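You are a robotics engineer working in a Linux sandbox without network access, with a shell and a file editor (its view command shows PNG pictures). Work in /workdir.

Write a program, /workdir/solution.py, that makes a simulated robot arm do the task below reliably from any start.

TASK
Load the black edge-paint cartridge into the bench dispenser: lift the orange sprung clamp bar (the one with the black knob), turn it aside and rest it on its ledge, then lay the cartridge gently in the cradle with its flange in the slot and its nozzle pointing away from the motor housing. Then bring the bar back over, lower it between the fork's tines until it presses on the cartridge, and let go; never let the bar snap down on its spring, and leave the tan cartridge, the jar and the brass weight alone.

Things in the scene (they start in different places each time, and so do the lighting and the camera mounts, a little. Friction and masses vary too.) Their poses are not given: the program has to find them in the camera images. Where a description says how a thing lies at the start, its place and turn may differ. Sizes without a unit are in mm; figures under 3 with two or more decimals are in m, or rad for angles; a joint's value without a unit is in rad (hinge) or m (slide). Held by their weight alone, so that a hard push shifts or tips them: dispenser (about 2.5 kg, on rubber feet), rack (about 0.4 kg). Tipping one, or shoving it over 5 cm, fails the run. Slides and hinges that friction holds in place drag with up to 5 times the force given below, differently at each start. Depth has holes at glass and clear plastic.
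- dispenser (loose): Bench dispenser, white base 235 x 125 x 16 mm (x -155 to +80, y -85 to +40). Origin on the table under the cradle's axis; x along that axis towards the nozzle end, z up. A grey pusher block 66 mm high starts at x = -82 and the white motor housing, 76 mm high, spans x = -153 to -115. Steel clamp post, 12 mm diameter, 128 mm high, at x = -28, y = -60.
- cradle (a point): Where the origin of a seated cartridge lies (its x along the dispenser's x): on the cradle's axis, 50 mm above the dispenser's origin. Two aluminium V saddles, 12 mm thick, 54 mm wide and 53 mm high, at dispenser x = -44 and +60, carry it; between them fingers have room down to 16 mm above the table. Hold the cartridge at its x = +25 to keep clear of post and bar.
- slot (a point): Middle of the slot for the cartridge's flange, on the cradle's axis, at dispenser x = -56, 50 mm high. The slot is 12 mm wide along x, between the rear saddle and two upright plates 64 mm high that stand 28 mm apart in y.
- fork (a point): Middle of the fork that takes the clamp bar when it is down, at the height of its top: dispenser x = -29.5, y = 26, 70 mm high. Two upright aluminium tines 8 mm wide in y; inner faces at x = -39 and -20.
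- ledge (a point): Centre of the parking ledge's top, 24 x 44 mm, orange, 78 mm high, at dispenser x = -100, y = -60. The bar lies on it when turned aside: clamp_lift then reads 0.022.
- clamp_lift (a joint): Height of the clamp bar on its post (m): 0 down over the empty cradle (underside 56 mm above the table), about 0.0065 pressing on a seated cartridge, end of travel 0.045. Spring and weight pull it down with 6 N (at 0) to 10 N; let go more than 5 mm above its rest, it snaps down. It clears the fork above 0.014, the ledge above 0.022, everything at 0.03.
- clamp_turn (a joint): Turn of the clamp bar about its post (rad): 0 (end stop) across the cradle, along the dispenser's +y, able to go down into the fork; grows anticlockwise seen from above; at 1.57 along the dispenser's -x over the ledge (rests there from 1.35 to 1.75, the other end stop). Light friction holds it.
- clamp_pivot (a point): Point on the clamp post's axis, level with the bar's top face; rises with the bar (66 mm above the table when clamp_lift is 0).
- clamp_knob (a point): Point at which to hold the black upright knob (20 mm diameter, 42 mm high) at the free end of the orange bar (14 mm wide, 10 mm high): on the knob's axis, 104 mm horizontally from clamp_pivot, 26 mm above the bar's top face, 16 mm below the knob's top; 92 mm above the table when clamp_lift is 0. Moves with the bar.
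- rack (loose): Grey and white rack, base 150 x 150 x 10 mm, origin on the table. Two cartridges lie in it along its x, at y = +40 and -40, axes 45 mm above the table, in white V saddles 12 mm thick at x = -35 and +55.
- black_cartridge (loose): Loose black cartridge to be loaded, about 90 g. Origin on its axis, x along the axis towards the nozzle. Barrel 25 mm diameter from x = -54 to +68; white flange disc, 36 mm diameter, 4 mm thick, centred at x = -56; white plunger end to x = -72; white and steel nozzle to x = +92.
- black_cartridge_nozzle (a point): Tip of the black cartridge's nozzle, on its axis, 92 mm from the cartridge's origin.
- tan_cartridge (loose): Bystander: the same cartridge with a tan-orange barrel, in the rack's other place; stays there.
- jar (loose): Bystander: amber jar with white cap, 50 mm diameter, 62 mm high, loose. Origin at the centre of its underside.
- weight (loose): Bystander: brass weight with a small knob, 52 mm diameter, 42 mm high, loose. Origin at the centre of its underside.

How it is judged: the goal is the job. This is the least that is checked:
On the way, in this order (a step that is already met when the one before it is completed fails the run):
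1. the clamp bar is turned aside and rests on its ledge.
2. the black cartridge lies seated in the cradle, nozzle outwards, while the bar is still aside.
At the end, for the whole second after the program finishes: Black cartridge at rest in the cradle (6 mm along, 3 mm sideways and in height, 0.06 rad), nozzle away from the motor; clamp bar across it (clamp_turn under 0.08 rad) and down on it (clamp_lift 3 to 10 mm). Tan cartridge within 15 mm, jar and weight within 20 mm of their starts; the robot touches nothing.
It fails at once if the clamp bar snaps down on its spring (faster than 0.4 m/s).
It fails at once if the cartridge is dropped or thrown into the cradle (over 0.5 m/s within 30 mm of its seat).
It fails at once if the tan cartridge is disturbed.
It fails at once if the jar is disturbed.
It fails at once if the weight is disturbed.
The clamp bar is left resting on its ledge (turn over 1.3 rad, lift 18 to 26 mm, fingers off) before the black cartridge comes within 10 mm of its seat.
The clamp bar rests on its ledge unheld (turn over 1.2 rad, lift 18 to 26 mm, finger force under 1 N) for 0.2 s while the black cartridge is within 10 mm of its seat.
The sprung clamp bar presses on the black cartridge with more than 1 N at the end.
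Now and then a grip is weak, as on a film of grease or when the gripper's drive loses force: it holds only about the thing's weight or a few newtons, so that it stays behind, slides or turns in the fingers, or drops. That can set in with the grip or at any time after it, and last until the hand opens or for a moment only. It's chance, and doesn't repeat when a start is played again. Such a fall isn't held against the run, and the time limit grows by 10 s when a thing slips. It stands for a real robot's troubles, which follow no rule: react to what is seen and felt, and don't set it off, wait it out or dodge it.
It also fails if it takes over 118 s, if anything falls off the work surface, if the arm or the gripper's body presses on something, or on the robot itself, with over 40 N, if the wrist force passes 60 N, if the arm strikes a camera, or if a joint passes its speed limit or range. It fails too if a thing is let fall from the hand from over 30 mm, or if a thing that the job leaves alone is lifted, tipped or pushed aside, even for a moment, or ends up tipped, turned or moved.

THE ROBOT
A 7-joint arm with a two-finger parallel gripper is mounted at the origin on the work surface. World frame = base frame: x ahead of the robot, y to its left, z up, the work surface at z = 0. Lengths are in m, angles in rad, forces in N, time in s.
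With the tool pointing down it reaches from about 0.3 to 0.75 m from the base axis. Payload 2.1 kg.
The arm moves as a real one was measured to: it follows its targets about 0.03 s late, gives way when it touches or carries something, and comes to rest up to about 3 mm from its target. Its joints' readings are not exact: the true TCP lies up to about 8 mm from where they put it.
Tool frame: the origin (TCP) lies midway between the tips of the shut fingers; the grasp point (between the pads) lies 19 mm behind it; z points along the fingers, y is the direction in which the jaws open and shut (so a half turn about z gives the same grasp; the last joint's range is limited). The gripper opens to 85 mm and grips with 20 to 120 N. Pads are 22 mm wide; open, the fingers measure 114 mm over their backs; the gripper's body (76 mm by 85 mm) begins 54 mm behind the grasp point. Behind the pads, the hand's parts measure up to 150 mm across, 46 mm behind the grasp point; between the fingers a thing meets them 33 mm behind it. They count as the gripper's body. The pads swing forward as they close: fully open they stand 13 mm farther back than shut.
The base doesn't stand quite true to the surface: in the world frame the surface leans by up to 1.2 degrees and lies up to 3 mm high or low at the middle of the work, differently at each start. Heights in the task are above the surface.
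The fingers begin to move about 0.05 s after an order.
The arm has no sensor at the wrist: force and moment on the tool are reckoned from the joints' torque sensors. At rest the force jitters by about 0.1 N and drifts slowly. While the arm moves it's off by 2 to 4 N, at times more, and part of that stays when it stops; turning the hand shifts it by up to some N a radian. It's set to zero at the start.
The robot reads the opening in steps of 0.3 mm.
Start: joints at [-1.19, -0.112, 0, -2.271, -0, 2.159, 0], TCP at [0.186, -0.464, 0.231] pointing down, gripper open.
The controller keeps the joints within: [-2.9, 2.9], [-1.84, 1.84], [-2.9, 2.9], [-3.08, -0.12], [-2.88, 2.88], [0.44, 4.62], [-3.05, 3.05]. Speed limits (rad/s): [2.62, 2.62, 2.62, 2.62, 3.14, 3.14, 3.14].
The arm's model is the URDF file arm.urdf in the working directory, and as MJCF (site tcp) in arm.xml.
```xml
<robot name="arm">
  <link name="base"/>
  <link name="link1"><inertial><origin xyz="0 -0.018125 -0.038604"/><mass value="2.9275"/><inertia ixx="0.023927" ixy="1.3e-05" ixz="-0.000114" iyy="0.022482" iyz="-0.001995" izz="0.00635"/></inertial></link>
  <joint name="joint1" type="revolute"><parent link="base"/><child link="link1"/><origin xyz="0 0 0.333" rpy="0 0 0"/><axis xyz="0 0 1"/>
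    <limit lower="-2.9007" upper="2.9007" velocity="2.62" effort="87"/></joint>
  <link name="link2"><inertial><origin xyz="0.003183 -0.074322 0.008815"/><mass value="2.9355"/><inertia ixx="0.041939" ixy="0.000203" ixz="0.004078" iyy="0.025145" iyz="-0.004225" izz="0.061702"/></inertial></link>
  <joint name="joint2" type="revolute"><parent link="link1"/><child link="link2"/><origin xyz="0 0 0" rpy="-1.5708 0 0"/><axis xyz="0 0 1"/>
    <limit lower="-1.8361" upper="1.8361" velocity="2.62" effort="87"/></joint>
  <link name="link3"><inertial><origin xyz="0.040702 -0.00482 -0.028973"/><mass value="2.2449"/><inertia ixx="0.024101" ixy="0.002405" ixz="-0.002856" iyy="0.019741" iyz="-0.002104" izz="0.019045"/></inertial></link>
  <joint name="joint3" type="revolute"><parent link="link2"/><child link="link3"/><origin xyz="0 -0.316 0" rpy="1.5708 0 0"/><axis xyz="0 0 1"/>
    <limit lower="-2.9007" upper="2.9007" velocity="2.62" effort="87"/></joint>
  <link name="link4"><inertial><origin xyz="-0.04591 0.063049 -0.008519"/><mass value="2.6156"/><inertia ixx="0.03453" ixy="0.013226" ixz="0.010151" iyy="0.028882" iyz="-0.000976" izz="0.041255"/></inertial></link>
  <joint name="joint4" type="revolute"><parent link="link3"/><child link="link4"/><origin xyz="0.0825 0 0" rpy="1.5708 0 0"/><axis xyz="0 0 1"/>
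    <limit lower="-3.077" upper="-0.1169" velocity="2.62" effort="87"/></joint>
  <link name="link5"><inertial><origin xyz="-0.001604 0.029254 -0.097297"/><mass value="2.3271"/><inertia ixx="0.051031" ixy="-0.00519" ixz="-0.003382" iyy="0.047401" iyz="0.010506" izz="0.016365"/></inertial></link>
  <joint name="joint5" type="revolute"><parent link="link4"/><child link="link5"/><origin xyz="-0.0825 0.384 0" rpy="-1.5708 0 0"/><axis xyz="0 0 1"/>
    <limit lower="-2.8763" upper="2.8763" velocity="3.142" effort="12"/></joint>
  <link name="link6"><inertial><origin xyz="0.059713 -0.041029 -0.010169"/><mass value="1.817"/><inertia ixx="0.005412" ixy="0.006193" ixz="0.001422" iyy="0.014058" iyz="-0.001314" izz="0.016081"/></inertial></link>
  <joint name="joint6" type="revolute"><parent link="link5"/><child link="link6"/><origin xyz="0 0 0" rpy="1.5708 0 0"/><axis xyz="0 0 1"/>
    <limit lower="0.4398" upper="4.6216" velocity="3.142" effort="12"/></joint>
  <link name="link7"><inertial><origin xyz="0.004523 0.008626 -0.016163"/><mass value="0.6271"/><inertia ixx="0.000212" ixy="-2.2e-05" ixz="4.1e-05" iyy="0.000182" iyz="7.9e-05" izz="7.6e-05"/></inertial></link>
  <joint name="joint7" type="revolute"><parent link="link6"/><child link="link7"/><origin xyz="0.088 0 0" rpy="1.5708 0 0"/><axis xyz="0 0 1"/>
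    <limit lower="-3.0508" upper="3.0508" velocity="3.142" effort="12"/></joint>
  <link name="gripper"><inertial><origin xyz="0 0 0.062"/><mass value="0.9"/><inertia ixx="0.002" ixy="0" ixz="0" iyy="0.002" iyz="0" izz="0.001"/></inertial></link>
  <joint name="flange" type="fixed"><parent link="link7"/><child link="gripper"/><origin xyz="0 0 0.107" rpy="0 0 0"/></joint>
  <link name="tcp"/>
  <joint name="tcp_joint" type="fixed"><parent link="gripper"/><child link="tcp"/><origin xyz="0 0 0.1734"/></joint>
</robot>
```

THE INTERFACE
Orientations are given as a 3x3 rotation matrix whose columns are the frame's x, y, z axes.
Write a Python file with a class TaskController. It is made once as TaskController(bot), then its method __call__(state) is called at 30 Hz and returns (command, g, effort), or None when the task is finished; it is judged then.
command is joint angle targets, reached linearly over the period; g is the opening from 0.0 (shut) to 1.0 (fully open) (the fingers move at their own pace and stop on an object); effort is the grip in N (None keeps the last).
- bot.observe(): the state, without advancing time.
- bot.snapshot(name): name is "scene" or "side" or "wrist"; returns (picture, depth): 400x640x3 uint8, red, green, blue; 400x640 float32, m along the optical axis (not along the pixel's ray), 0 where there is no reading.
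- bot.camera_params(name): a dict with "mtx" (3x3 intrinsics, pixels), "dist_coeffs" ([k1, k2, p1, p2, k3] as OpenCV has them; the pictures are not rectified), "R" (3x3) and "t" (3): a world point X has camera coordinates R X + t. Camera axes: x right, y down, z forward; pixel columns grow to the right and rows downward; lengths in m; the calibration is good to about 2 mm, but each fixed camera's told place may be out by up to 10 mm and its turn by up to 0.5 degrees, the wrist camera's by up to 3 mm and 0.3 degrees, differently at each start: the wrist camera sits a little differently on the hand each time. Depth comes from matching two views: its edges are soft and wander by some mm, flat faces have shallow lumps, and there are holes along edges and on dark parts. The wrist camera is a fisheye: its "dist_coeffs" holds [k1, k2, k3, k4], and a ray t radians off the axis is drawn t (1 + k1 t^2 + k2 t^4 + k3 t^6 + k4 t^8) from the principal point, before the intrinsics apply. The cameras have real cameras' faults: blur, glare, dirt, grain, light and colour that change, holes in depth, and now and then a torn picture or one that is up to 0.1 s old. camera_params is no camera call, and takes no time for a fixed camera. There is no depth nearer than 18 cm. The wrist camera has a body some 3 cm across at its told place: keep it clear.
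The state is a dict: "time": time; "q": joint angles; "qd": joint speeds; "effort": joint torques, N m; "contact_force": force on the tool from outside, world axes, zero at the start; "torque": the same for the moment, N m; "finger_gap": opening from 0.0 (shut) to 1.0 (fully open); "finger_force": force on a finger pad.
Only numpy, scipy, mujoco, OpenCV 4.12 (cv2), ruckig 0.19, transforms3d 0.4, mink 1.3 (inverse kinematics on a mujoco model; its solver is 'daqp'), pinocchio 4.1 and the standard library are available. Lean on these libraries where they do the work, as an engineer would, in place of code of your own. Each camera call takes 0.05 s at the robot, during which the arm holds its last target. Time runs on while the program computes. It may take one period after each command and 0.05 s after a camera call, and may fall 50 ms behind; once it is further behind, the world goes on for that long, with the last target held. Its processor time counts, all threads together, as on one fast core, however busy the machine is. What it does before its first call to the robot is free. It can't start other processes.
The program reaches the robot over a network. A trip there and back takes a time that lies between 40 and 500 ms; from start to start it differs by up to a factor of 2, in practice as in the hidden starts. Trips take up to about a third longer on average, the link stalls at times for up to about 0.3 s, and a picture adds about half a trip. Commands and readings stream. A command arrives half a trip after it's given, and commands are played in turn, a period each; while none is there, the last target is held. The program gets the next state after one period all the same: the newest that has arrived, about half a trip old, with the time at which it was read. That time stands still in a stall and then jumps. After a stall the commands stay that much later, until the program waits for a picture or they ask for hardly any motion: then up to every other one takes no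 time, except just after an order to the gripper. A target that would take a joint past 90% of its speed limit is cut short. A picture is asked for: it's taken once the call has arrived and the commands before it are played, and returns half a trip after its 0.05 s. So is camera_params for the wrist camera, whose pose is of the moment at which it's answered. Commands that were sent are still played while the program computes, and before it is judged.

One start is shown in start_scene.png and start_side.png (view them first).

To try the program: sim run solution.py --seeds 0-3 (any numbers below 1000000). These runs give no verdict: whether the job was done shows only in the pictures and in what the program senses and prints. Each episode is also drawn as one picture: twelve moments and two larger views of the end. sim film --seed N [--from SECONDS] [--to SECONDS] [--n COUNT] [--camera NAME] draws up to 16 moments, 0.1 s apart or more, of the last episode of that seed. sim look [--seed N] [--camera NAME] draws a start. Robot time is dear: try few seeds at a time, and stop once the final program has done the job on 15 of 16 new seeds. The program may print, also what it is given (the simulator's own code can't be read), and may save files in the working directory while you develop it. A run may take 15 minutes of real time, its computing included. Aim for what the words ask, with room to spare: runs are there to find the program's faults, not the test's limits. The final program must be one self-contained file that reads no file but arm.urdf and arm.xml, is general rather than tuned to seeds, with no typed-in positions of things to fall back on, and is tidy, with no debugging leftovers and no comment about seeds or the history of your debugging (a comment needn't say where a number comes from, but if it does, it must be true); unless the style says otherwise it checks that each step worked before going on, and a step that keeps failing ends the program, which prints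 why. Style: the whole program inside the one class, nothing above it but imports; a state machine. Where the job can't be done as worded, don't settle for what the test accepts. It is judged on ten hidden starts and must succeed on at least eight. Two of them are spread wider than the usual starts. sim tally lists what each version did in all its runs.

```bash
cd /workdir; ls -la; cat arm.xml; sim --help; nproc
```

View /workdir/start_scene.png

View /workdir/start_side.png

```text
total 616
drwxr-xr-x  3 agent agent   4096 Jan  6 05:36 .
drwxr-xr-x 23 root  root    4096 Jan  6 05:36 ..
-rw-r--r--  1 agent agent   3548 Jan  1  1970 arm.urdf
-rw-r--r--  1 agent agent   2519 Jan  1  1970 arm.xml
drwxr-xr-x  2 agent agent   4096 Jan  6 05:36 pics
-rw-r--r--  1 agent agent 298383 Jan  1  1970 start_scene.png
-rw-r--r--  1 agent agent 309076 Jan  1  1970 start_side.png
<mujoco model="arm">
  <compiler angle="radian" eulerseq="XYZ"/>
  <worldbody>
    <body name="link1" pos="0 0 0.333" euler="0 0 0">
      <joint name="joint1" axis="0 0 1" range="-2.9007 2.9007" armature="0.123"/>
      <inertial pos="0 -0.018125 -0.038604" mass="2.9275" fullinertia="0.023927 0.022482 0.00635 1.3e-05 -0.000114 -0.001995"/>
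      <body name="link2" pos="0 0 0" euler="-1.5708 0 0">
        <joint name="joint2" axis="0 0 1" range="-1.8361 1.8361" armature="0.0255"/>
        <inertial pos="0.003183 -0.074322 0.008815" mass="2.9355" fullinertia="0.041939 0.025145 0.061702 0.000203 0.004078 -0.004225"/>
        <body name="link3" pos="0 -0.316 0" euler="1.5708 0 0">
          <joint name="joint3" axis="0 0 1" range="-2.9007 2.9007" armature="0.111"/>
          <inertial pos="0.040702 -0.00482 -0.028973" mass="2.2449" fullinertia="0.024101 0.019741 0.019045 0.002405 -0.002856 -0.002104"/>
          <body name="link4" pos="0.0825 0 0" euler="1.5708 0 0">
            <joint name="joint4" axis="0 0 1" range="-3.077 -0.1169" armature="0.152"/>
            <inertial pos="-0.04591 0.063049 -0.008519" mass="2.6156" fullinertia="0.03453 0.028882 0.041255 0.013226 0.010151 -0.000976"/>
            <body name="link5" pos="-0.0825 0.384 0" euler="-1.5708 0 0">
              <joint name="joint5" axis="0 0 1" range="-2.8763 2.8763" armature="0.0913"/>
              <inertial pos="-0.001604 0.029254 -0.097297" mass="2.3271" fullinertia="0.051031 0.047401 0.016365 -0.00519 -0.003382 0.010506"/>
              <body name="link6" pos="0 0 0" euler="1.5708 0 0">
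                <joint name="joint6" axis="0 0 1" range="0.4398 4.6216" armature="0.111"/>
                <inertial pos="0.059713 -0.041029 -0.010169" mass="1.817" fullinertia="0.005412 0.014058 0.016081 0.006193 0.001422 -0.001314"/>
                <body name="link7" pos="0.088 0 0" euler="1.5708 0 0">
                  <joint name="joint7" axis="0 0 1" range="-3.0508 3.0508" armature="0.0353"/>
                  <inertial pos="0.004523 0.008626 -0.016163" mass="0.6271" fullinertia="0.000212 0.000182 7.6e-05 -2.2e-05 4.1e-05 7.9e-05"/>
                  <body name="gripper" pos="0 0 0.107" euler="0 0 0">
                    <inertial pos="0 0 0.062" mass="0.9" diaginertia="0.002 0.002 0.001"/>
                    <site name="tcp" pos="0 0 0.1734"/>
                  </body>
                </body>
              </body>
            </body>
          </body>
        </body>
      </body>
    </body>
  </worldbody>
</mujoco>usage: sim [-h] {run,look,film,tally} ...

positional arguments:
  {run,look,film,tally}

options:
  -h, --help            show this help message and exit
4
```

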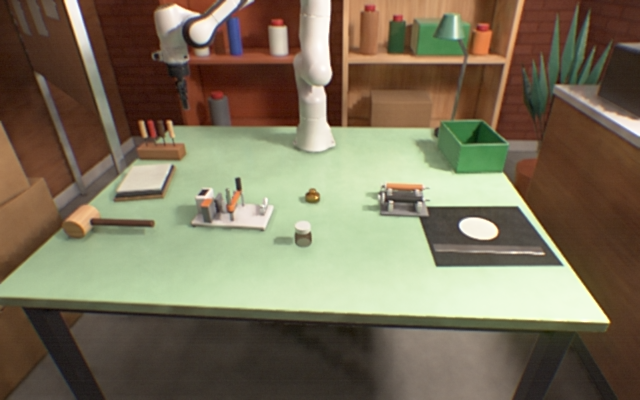

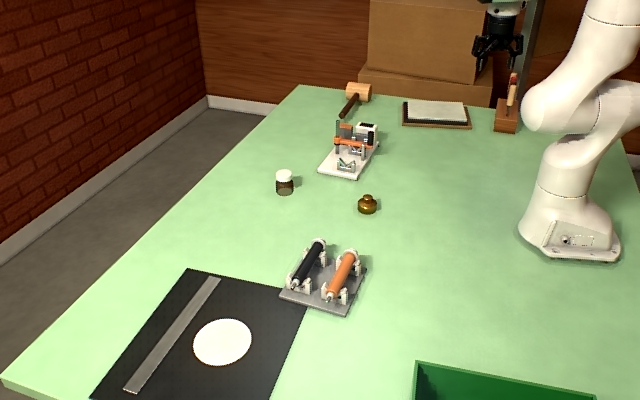

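```bash
cd /workdir; sim run --help; sim look --help; sim film --help; for s in 1 2 3 4 5 6; do sim look --seed $s; done; ls pics; python -c "import matplotlib; print('mpl')"; python --version
```

```text
usage: sim run [-h] [--seeds SEEDS] [--film] program

positional arguments:
  program

options:
  -h, --help     show this help message and exit
  --seeds SEEDS
  --film
usage: sim look [-h] [--seed SEED] [--camera CAMERA]

options:
  -h, --help       show this help message and exit
  --seed SEED
  --camera CAMERA
usage: sim film [-h] [--seed SEED] [--from START] [--to STOP] [--n N]
                [--camera CAMERA]

options:
  -h, --help       show this help message and exit
  --seed SEED
  --from START
  --to STOP
  --n N
  --camera CAMERA
picture: /workdir/pics/look_1.png
picture: /workdir/pics/look_2.png
picture: /workdir/pics/look_3.png
picture: /workdir/pics/look_4.png
picture: /workdir/pics/look_5.png
picture: /workdir/pics/look_6.png
look_1.png
look_2.png
look_3.png
look_4.png
look_5.png
look_6.png
Python 3.13.15
Traceback (most recent call last):
  File "<string>", line 1, in <module>
    import matplotlib; print('mpl')
    ^^^^^^^^^^^^^^^^^
ModuleNotFoundError: No module named 'matplotlib'
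```

```bash
cd /workdir; python -c "
import cv2,numpy as np
ims=[cv2.imread(f'pics/look_{i}.png') for i in range(1,7)]
print(ims[0].shape)
cv2.imwrite('pics/m.png',np.vstack([np.hstack(ims[i:i+2]) for i in (0,2,4)]))"
```

View /workdir/pics/m.png

```text
(400, 640, 3)
```

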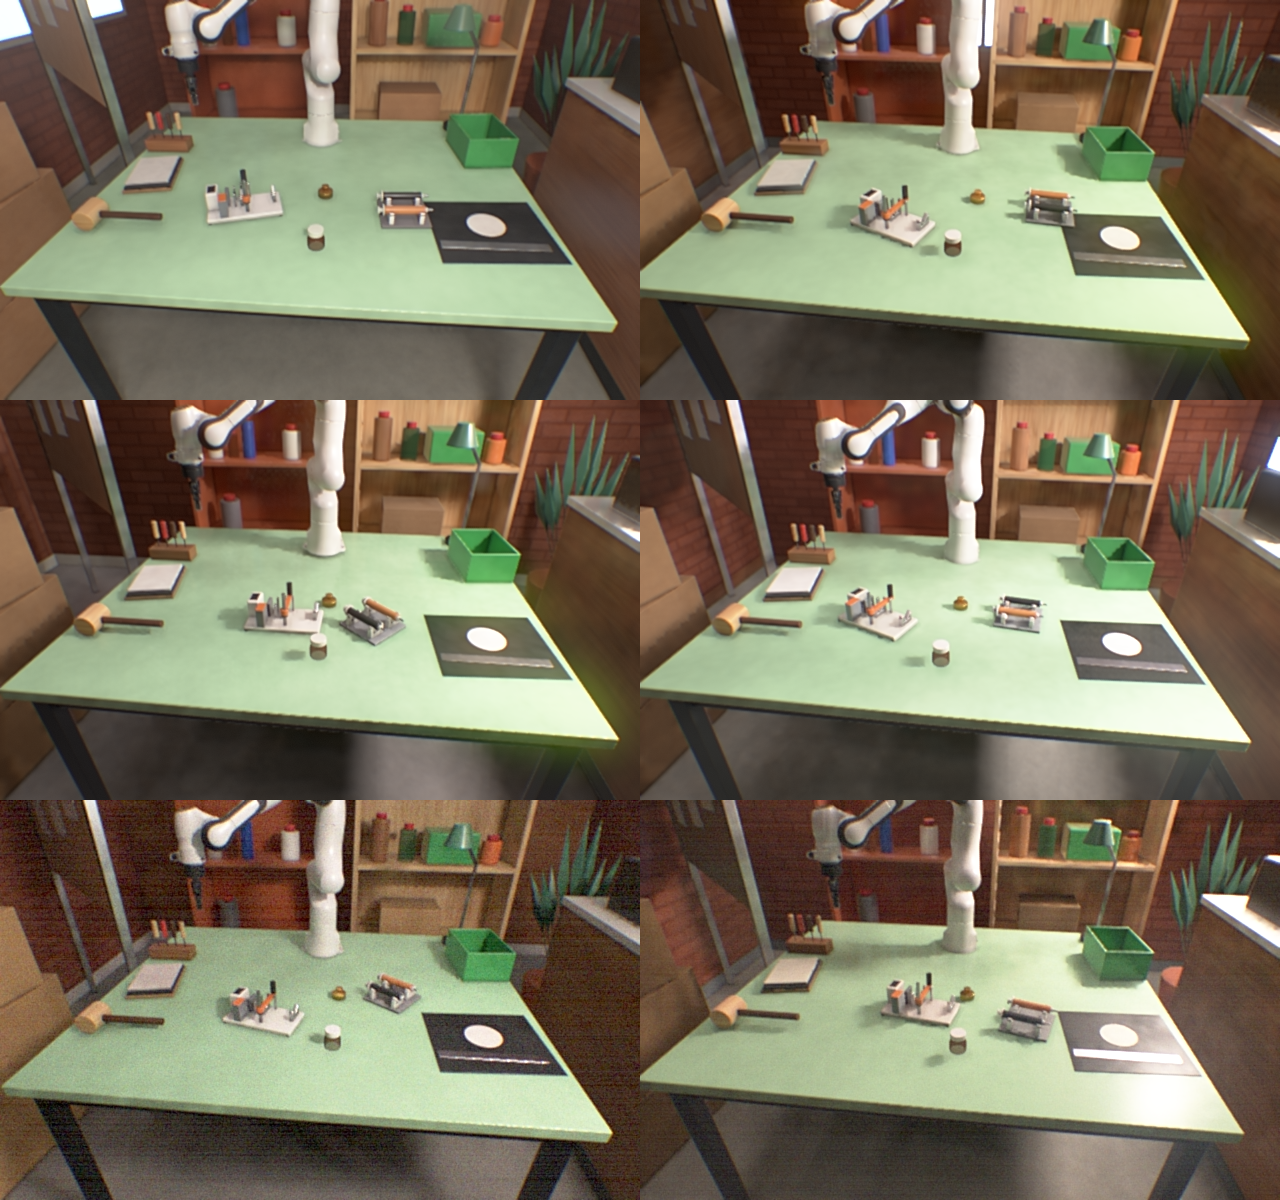

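```bash
cd /workdir; mkdir -p data; cat > probe.py <<'E'
import numpy as np, mujoco, pickle, time, os
from scipy.spatial.transform import Rotation as Rot
class TaskController:
    def __init__(s,bot):
        s.bot=bot; s.m=mujoco.MjModel.from_xml_path('arm.xml'); s.d=mujoco.MjData(s.m)
        s.gen=s.run(); s.log=[]; s.shots=[]
    def fk(s,q):
        s.d.qpos[:]=q; mujoco.mj_kinematics(s.m,s.d); mujoco.mj_comPos(s.m,s.d)
        return s.d.site_xpos[0].copy(), s.d.site_xmat[0].reshape(3,3).copy()
    def ik(s,p,R,q):
        q=q.copy()
        for i in range(100):
            pp,RR=s.fk(q); e=np.r_[p-pp,Rot.from_matrix(R@RR.T).as_rotvec()]
            J=np.zeros((6,7)); mujoco.mj_jacSite(s.m,s.d,J[:3],J[3:],0)
            Ji=np.linalg.pinv(J); n=np.zeros(7); n[2]=-q[2]
            dq=Ji@e+(np.eye(7)-Ji@J)@n*.3
            q+=dq*min(1,.2/abs(dq).max())
        return q
    def go(s,p,yaw,T):
        R=Rot.from_euler('z',yaw).as_matrix()@np.diag([1,-1,-1.])
        q1=s.ik(np.array(p),R,s.q); q0=s.q.copy(); n=int(T*30)
        for i in range(1,n+1):
            u=i/n; u=u**3*(10-15*u+6*u*u); s.q=q0+(q1-q0)*u; yield
        for i in range(12): yield
    def snap(s,n):
        t0=s.bot.observe()['time']
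        im,dp=s.bot.snapshot(n); t1=s.bot.observe()['time']; cp=s.bot.camera_params(n); st=s.bot.observe()
        print(n,t0,t1,st['time'])
        s.shots.append(dict(name=n,im=im,dp=dp,cp=cp,st=st,qc=s.q.copy()))
    def run(s):
        s.q=np.array(s.st['q']); print(s.fk(s.q))
        for n in ('scene','side','wrist'): s.snap(n)
        yield from s.go([.42,-.17,.25],0,2.5); s.snap('wrist')
        yield from s.go([.47,-.17,.17],0,1); s.snap('wrist')
        yield from s.go([.42,.22,.25],0,2); s.snap('wrist')
        yield from s.go([.47,.22,.15],0,1); s.snap('wrist')
        pickle.dump((s.shots,s.log),open(f'data/p_{time.time():.0f}_{os.getpid()}.pkl','wb'))
    def __call__(s,st):
        s.st=st
        try: next(s.gen)
        except StopIteration: return None
        s.log.append((st,s.q.copy()))
        return s.q,s.__dict__.get('g',1.),None
E
time sim run probe.py --seeds 0; ls data
```

```text
seed 0: ran (13.18 s)
  peaks (forces smoothed over 0.04 s; joint_speed as a share of its limit): {'wrist_N': 1.53, 'joint_speed': 0.3}
  printed:
    (array([ 0.18550225, -0.46334788,  0.23072531]), array([[ 3.71685440e-01, -9.28358460e-01, -7.10049289e-04],
           [-9.28356851e-01, -3.71686117e-01,  1.72828887e-03],
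           [-1.86838706e-03,  1.67993130e-05, -9.99998254e-01]]))
    scene 0.0 0.2667 0.2667
    side 0.2667 0.6667 0.6667
    wrist 0.6667 1.0333 1.25
    wrist 4.1417 4.525 4.7417
    wrist 6.125 6.5167 6.7333
    wrist 9.1333 9.5167 9.7417
    wrist 11.1333 11.5417 11.75
seed 0 drawn, picture: /workdir/pics/film_1_0.png
1 run
p_1799213881_1304.pkl

real	0m27.361s
user	0m0.033s
sys	0m0.015s
```

```bash
cd /workdir; cat > show.py <<'E'
import pickle,sys,glob,cv2,numpy as np
np.set_printoptions(precision=4,suppress=True)
from probe import TaskController as T
t=T(None)
shots,log=pickle.load(open(sorted(glob.glob('data/p_*'))[-1],'rb'))
rows=[]
for s in shots:
    cp=s['cp'];R=np.array(cp['R']);c=-R.T@np.array(cp['t'])
    print(s['name'],np.array(cp['mtx']).ravel(),cp['dist_coeffs'],c)
    if s['name']=='wrist':
        p,Rt=t.fk(s['st']['q']); print(' in tool',Rt.T@(c-p),(Rt.T@R.T).ravel(),'err',p-t.fk(s['qc'])[0], s['st']['contact_force'])
        d=cv2.applyColorMap(np.clip((s['dp']-.15)/.35*255,0,255).astype('uint8'),cv2.COLORMAP_TURBO); d[s['dp']==0]=0
        rows.append(np.hstack([s['im'][...,::-1],d]))
cv2.imwrite('pics/m.png',np.vstack(rows[1:]))
E
python show.py
```

View /workdir/pics/m.png

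View /workdir/pics/film_1_0.png

```text
scene [391.58   0.   319.92   0.   391.13 198.51   0.     0.     1.  ] [-0.0539  0.0591 -0.0008  0.0007 -0.0192] [1.6006 0.1209 0.7115]
side [493.69   0.   316.42   0.   493.69 177.2    0.     0.     1.  ] [0. 0. 0. 0. 0.] [0.1939 1.0635 0.7854]
wrist [419.3   0.  319.5   0.  419.  199.5   0.    0.    1. ] [-0.012  0.     0.     0.   ] [ 0.1374 -0.395   0.3744]
 in tool [-0.0816  0.0193 -0.1435] [ 0.0009  0.9486  0.3164 -1.      0.0006  0.0009  0.0007 -0.3164  0.9486] err [-0. -0.  0.] [ 0.0226 -0.1121 -0.0786]
wrist [419.3   0.  319.5   0.  419.  199.5   0.    0.    1. ] [-0.012  0.     0.     0.   ] [ 0.3389 -0.1894  0.3927]
 in tool [-0.0816  0.0193 -0.1435] [ 0.0009  0.9486  0.3164 -1.      0.0006  0.0009  0.0007 -0.3164  0.9486] err [ 0.0005 -0.0004 -0.0009] [-6.6974 -2.4139 -0.8092]
wrist [419.3   0.  319.5   0.  419.  199.5   0.    0.    1. ] [-0.012  0.     0.     0.   ] [ 0.3881 -0.1896  0.3127]
 in tool [-0.0816  0.0193 -0.1435] [ 0.0009  0.9486  0.3164 -1.      0.0006  0.0009  0.0007 -0.3164  0.9486] err [-0.0004 -0.0001 -0.0009] [-6.0153 -1.4358 -0.696 ]
wrist [419.3   0.  319.5   0.  419.  199.5   0.    0.    1. ] [-0.012  0.     0.     0.   ] [0.3384 0.2002 0.3921]
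 in tool [-0.0816  0.0193 -0.1435] [ 0.0009  0.9486  0.3164 -1.      0.0006  0.0009  0.0007 -0.3164  0.9486] err [ 0.0003 -0.0004 -0.0013] [-6.7007 -2.5993 -0.4545]
wrist [419.3   0.  319.5   0.  419.  199.5   0.    0.    1. ] [-0.012  0.     0.     0.   ] [0.3881 0.2008 0.2928]
 in tool [-0.0816  0.0193 -0.1435] [ 0.0009  0.9486  0.3164 -1.      0.0006  0.0009  0.0007 -0.3164  0.9486] err [-0.      0.0001 -0.0006] [-6.9561 -2.145  -0.9052]
```

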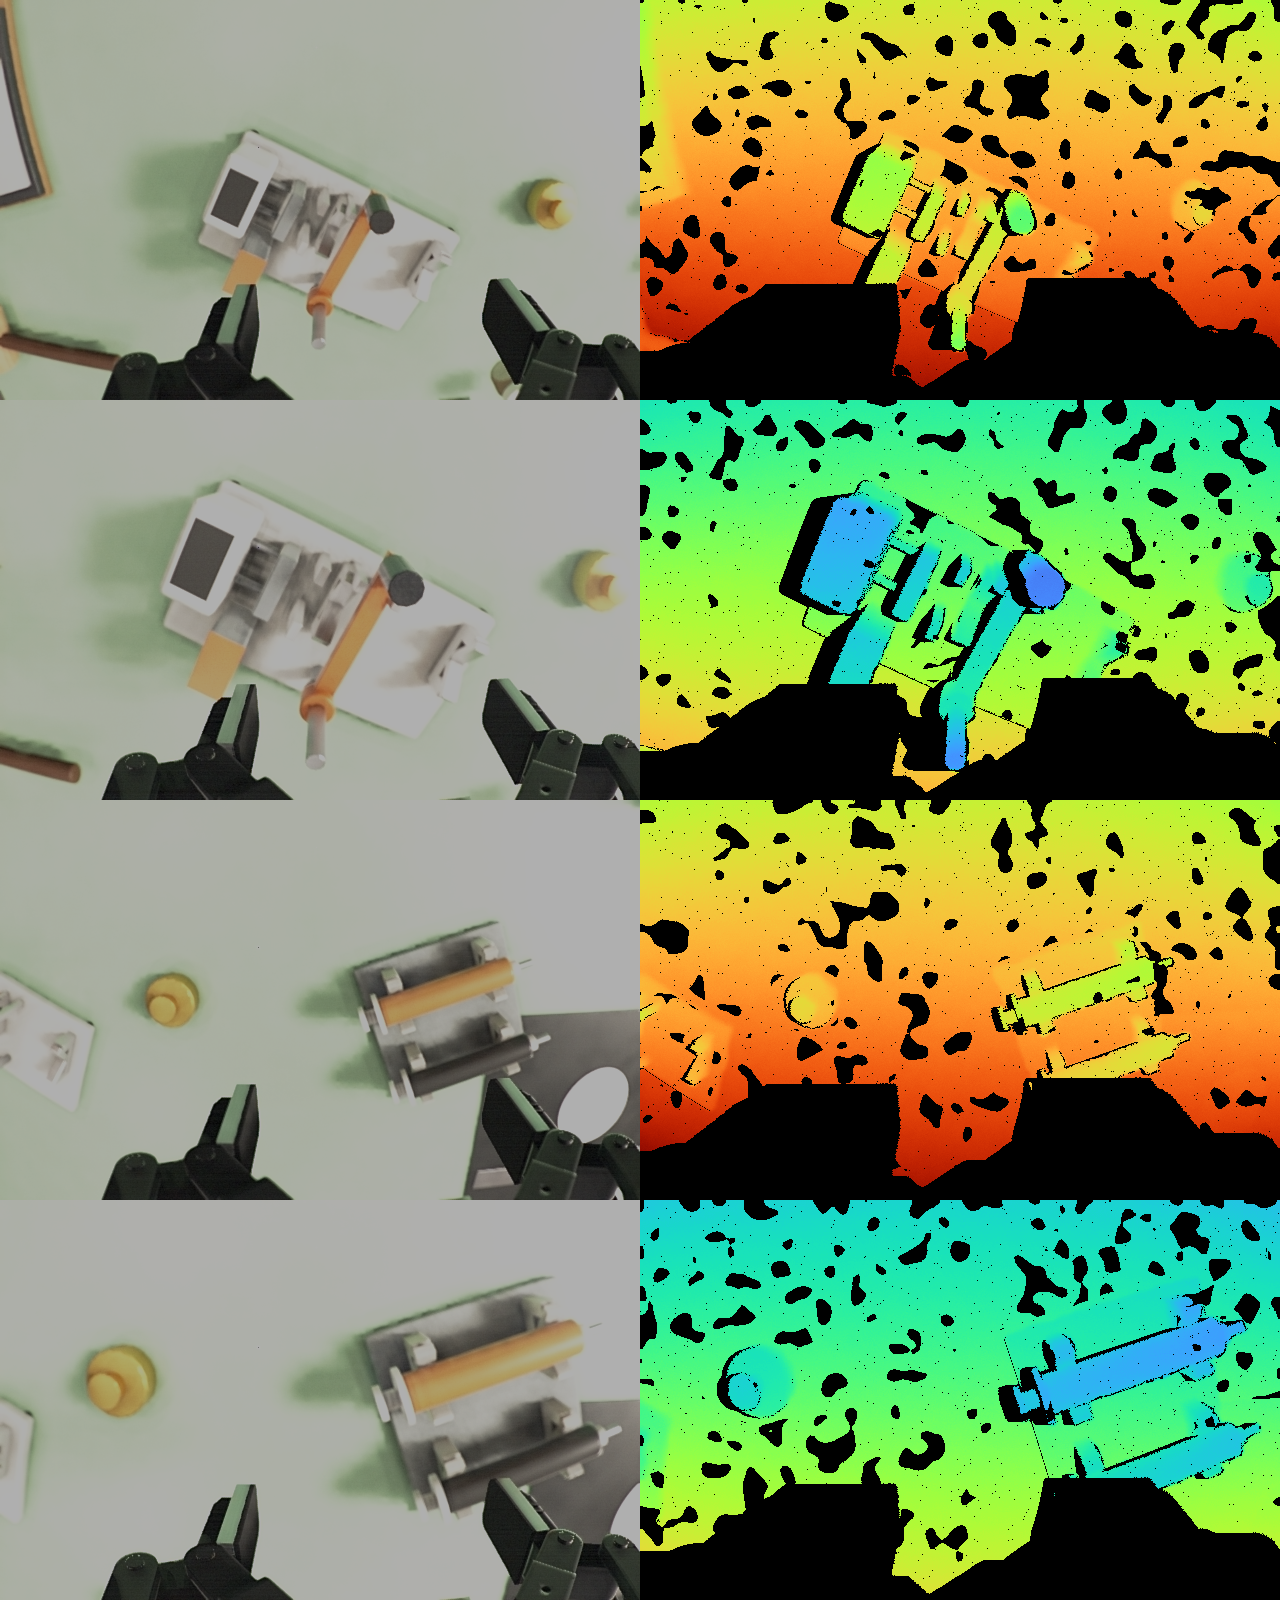

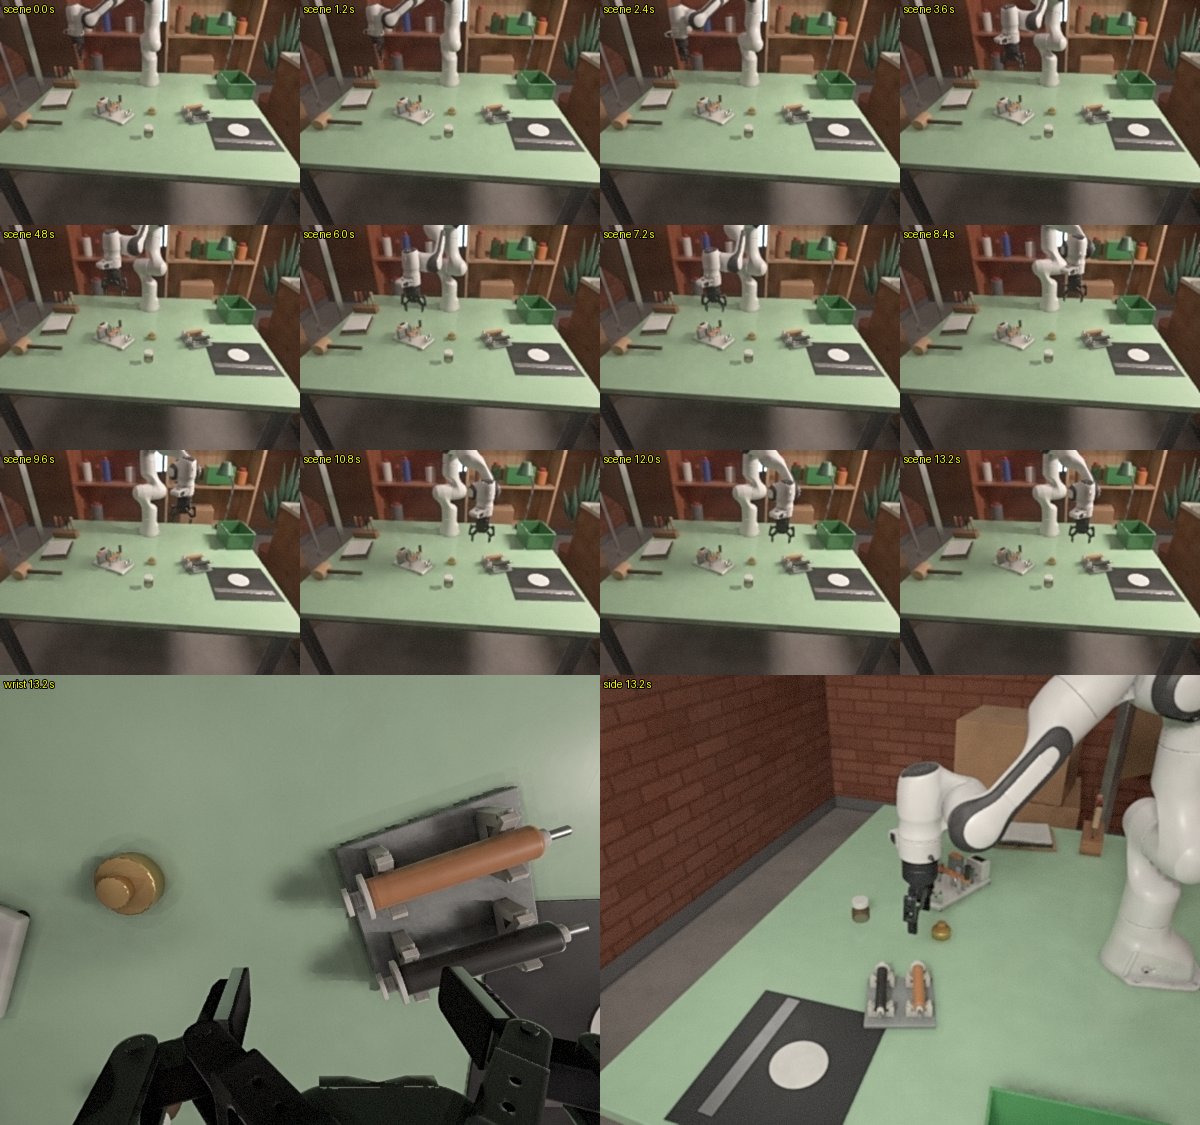

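```bash
cd /workdir; cat > lib.py <<'E'
import pickle,sys,glob,cv2,numpy as np
np.set_printoptions(precision=4,suppress=True,linewidth=150)
def rays(s):
    cp=s['cp'];K=np.array(cp['mtx'],float);D=np.array(cp['dist_coeffs'],float)
    u,v=np.meshgrid(np.arange(640.),np.arange(400.));uv=np.stack([u,v],-1).reshape(-1,1,2)
    xy=cv2.fisheye.undistortPoints(uv,K,D) if s['name']=='wrist' else cv2.undistortPoints(uv,K,D)
    return np.c_[xy.reshape(-1,2),np.ones(len(uv))]
def cloud(s):
    cp=s['cp'];d=s['dp'].ravel();P=(rays(s)*d[:,None]-np.array(cp['t']))@np.array(cp['R'])
    return P[d>0],s['im'].reshape(-1,3)[d>0]
def plane(P):
    m=abs(P[:,2])<.03
    for th in (.01,.005,.003,.003):
        c=np.linalg.lstsq(np.c_[P[m,:2],np.ones(m.sum())],P[m,2],rcond=None)[0]
        r=P[:,2]-P[:,:2]@c[:2]-c[2]; m=abs(r)<th
    return c,r[m].std()
def top(P,C,x0,x1,y0,y1,res,zmax=.13,k=1):
    H=np.zeros((int((x1-x0)/res),int((y1-y0)/res),3),'uint8');I=H.copy()
    o=np.argsort(P[:,2]);P=P[o];C=C[o]
    i=((P[:,0]-x0)/res).astype(int);j=((P[:,1]-y0)/res).astype(int);m=(i>=0)&(i<H.shape[0])&(j>=0)&(j<H.shape[1])&(P[:,2]<.2)
    H[i[m],j[m]]=cv2.applyColorMap(np.clip((P[m,2]+.005)/zmax*255,0,255).astype('uint8')[:,None],cv2.COLORMAP_TURBO)[:,0]
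    I[i[m],j[m]]=C[m][:,::-1]
    return cv2.resize(np.hstack([H,I]),None,fx=k,fy=k,interpolation=0)
E
python -c "
from lib import *
shots,log=pickle.load(open(sorted(glob.glob('data/p_*'))[-1],'rb'))
rows=[]
for s in shots:
    P,C=cloud(s);m=(P[:,0]>.2)&(P[:,0]<.85)&(abs(P[:,1])<.5)
    if m.sum()<1000: continue
    P,C=P[m],C[m];c,e=plane(P);print(s['name'],c,e);P[:,2]-=P[:,:2]@c[:2]+c[2]
    rows.append(top(P,C,.25,.85,-.5,.5,.003,k=2))
cv2.imwrite('pics/m.png',np.vstack([rows[0],rows[1],rows[-4]]))
F=np.array([np.r_[l[0]['time'],l[0]['contact_force'],l[0]['torque']] for l in log]);print(F[::8])
"
```

View /workdir/pics/m.png

```text
scene [-0.0067  0.0174  0.0159] 0.0015981528267696595
side [-0.007   0.0161 -0.0056] 0.0015990108323831048
wrist [0.0038 0.0049 0.0042] 0.0008373683437880341
wrist [0.0096 0.0106 0.0029] 0.0008720434681973533
wrist [0.0092 0.0095 0.003 ] 0.0007742379891173087
wrist [0.0046 0.0163 0.0043] 0.0009410406419944152
wrist [0.0072 0.016  0.0037] 0.0009163590939508881
[[ 0.      0.      0.      0.     -0.0026 -0.0017 -0.0039]
 [ 1.5083  0.1563 -0.1129  0.0886 -0.0132 -0.0166 -0.0112]
 [ 1.7667 -0.4344  0.2335 -1.3129  0.0528  0.0869  0.0171]
 [ 2.0333 -1.7184  0.7267 -1.432   0.1299  0.3377  0.0687]
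 [ 2.3083 -2.3609 -0.014  -0.2995  0.0541  0.372   0.0523]
 [ 2.5833 -2.242  -0.0087 -0.4158  0.0371  0.4246  0.087 ]
 [ 2.85   -4.3926 -1.723  -0.76   -0.2655  0.8203  0.1193]
 [ 3.0917 -5.0277 -0.8148 -0.8582 -0.1901  0.9615  0.1945]
 [ 3.375  -6.1038 -2.1082 -0.4597 -0.3854  1.133   0.242 ]
 [ 3.6417 -6.1749 -2.6292 -1.8073 -0.5274  1.1615  0.243 ]
 [ 3.9167 -6.5327 -2.6778 -0.9697 -0.4919  1.1968  0.266 ]
 [ 4.775  -6.6812 -2.4765 -0.7758 -0.4456  1.219   0.2685]
 [ 5.0333 -6.6287 -2.4621 -0.743  -0.4384  1.1983  0.2673]
 [ 5.3    -6.6937 -1.6836  0.2887 -0.3121  1.1677  0.2576]
 [ 5.575  -6.0193 -2.0959 -0.6126 -0.3587  1.1212  0.2673]
 [ 5.8333 -6.1408 -1.2788 -1.4916 -0.2227  1.1527  0.2908]
 [ 6.1    -6.2161 -1.3851 -0.7284 -0.2632  1.1399  0.282 ]
 [ 6.9583 -6.1961 -1.3262 -0.7875 -0.2486  1.131   0.2563]
 [ 7.225  -6.1556 -2.3638 -1.0758 -0.3446  1.1034  0.2569]
 [ 7.4833 -5.4701 -3.8846 -1.022  -0.6086  1.0246  0.2132]
 [ 7.7667 -5.0891 -2.6943 -1.0542 -0.425   0.9718  0.2313]
 [ 8.0333 -5.0528 -2.2573 -0.4781 -0.3632  0.9688  0.2252]
 [ 8.2917 -6.4293 -2.4836  0.4269 -0.4313  1.1937  0.2583]
 [ 8.5667 -6.3324 -1.4242 -0.1624 -0.2994  1.1553  0.2496]
 [ 8.825  -6.3166 -1.6383 -0.8111 -0.3254  1.1414  0.2425]
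 [ 9.1    -6.5616 -2.5539 -0.6772 -0.45    1.2084  0.2639]
 [ 9.975  -6.615  -2.6938 -0.4178 -0.4569  1.2175  0.2589]
 [10.2333 -7.1054 -3.2588  0.9914 -0.5459  1.223   0.2355]
 [10.4917 -6.4883 -1.4304 -0.4907 -0.225   1.1923  0.2793]
 [10.7583 -7.0787 -2.092   0.0333 -0.2918  1.2907  0.3066]
 [11.0417 -6.5474 -1.7673 -0.2764 -0.307   1.1881  0.2689]]
```

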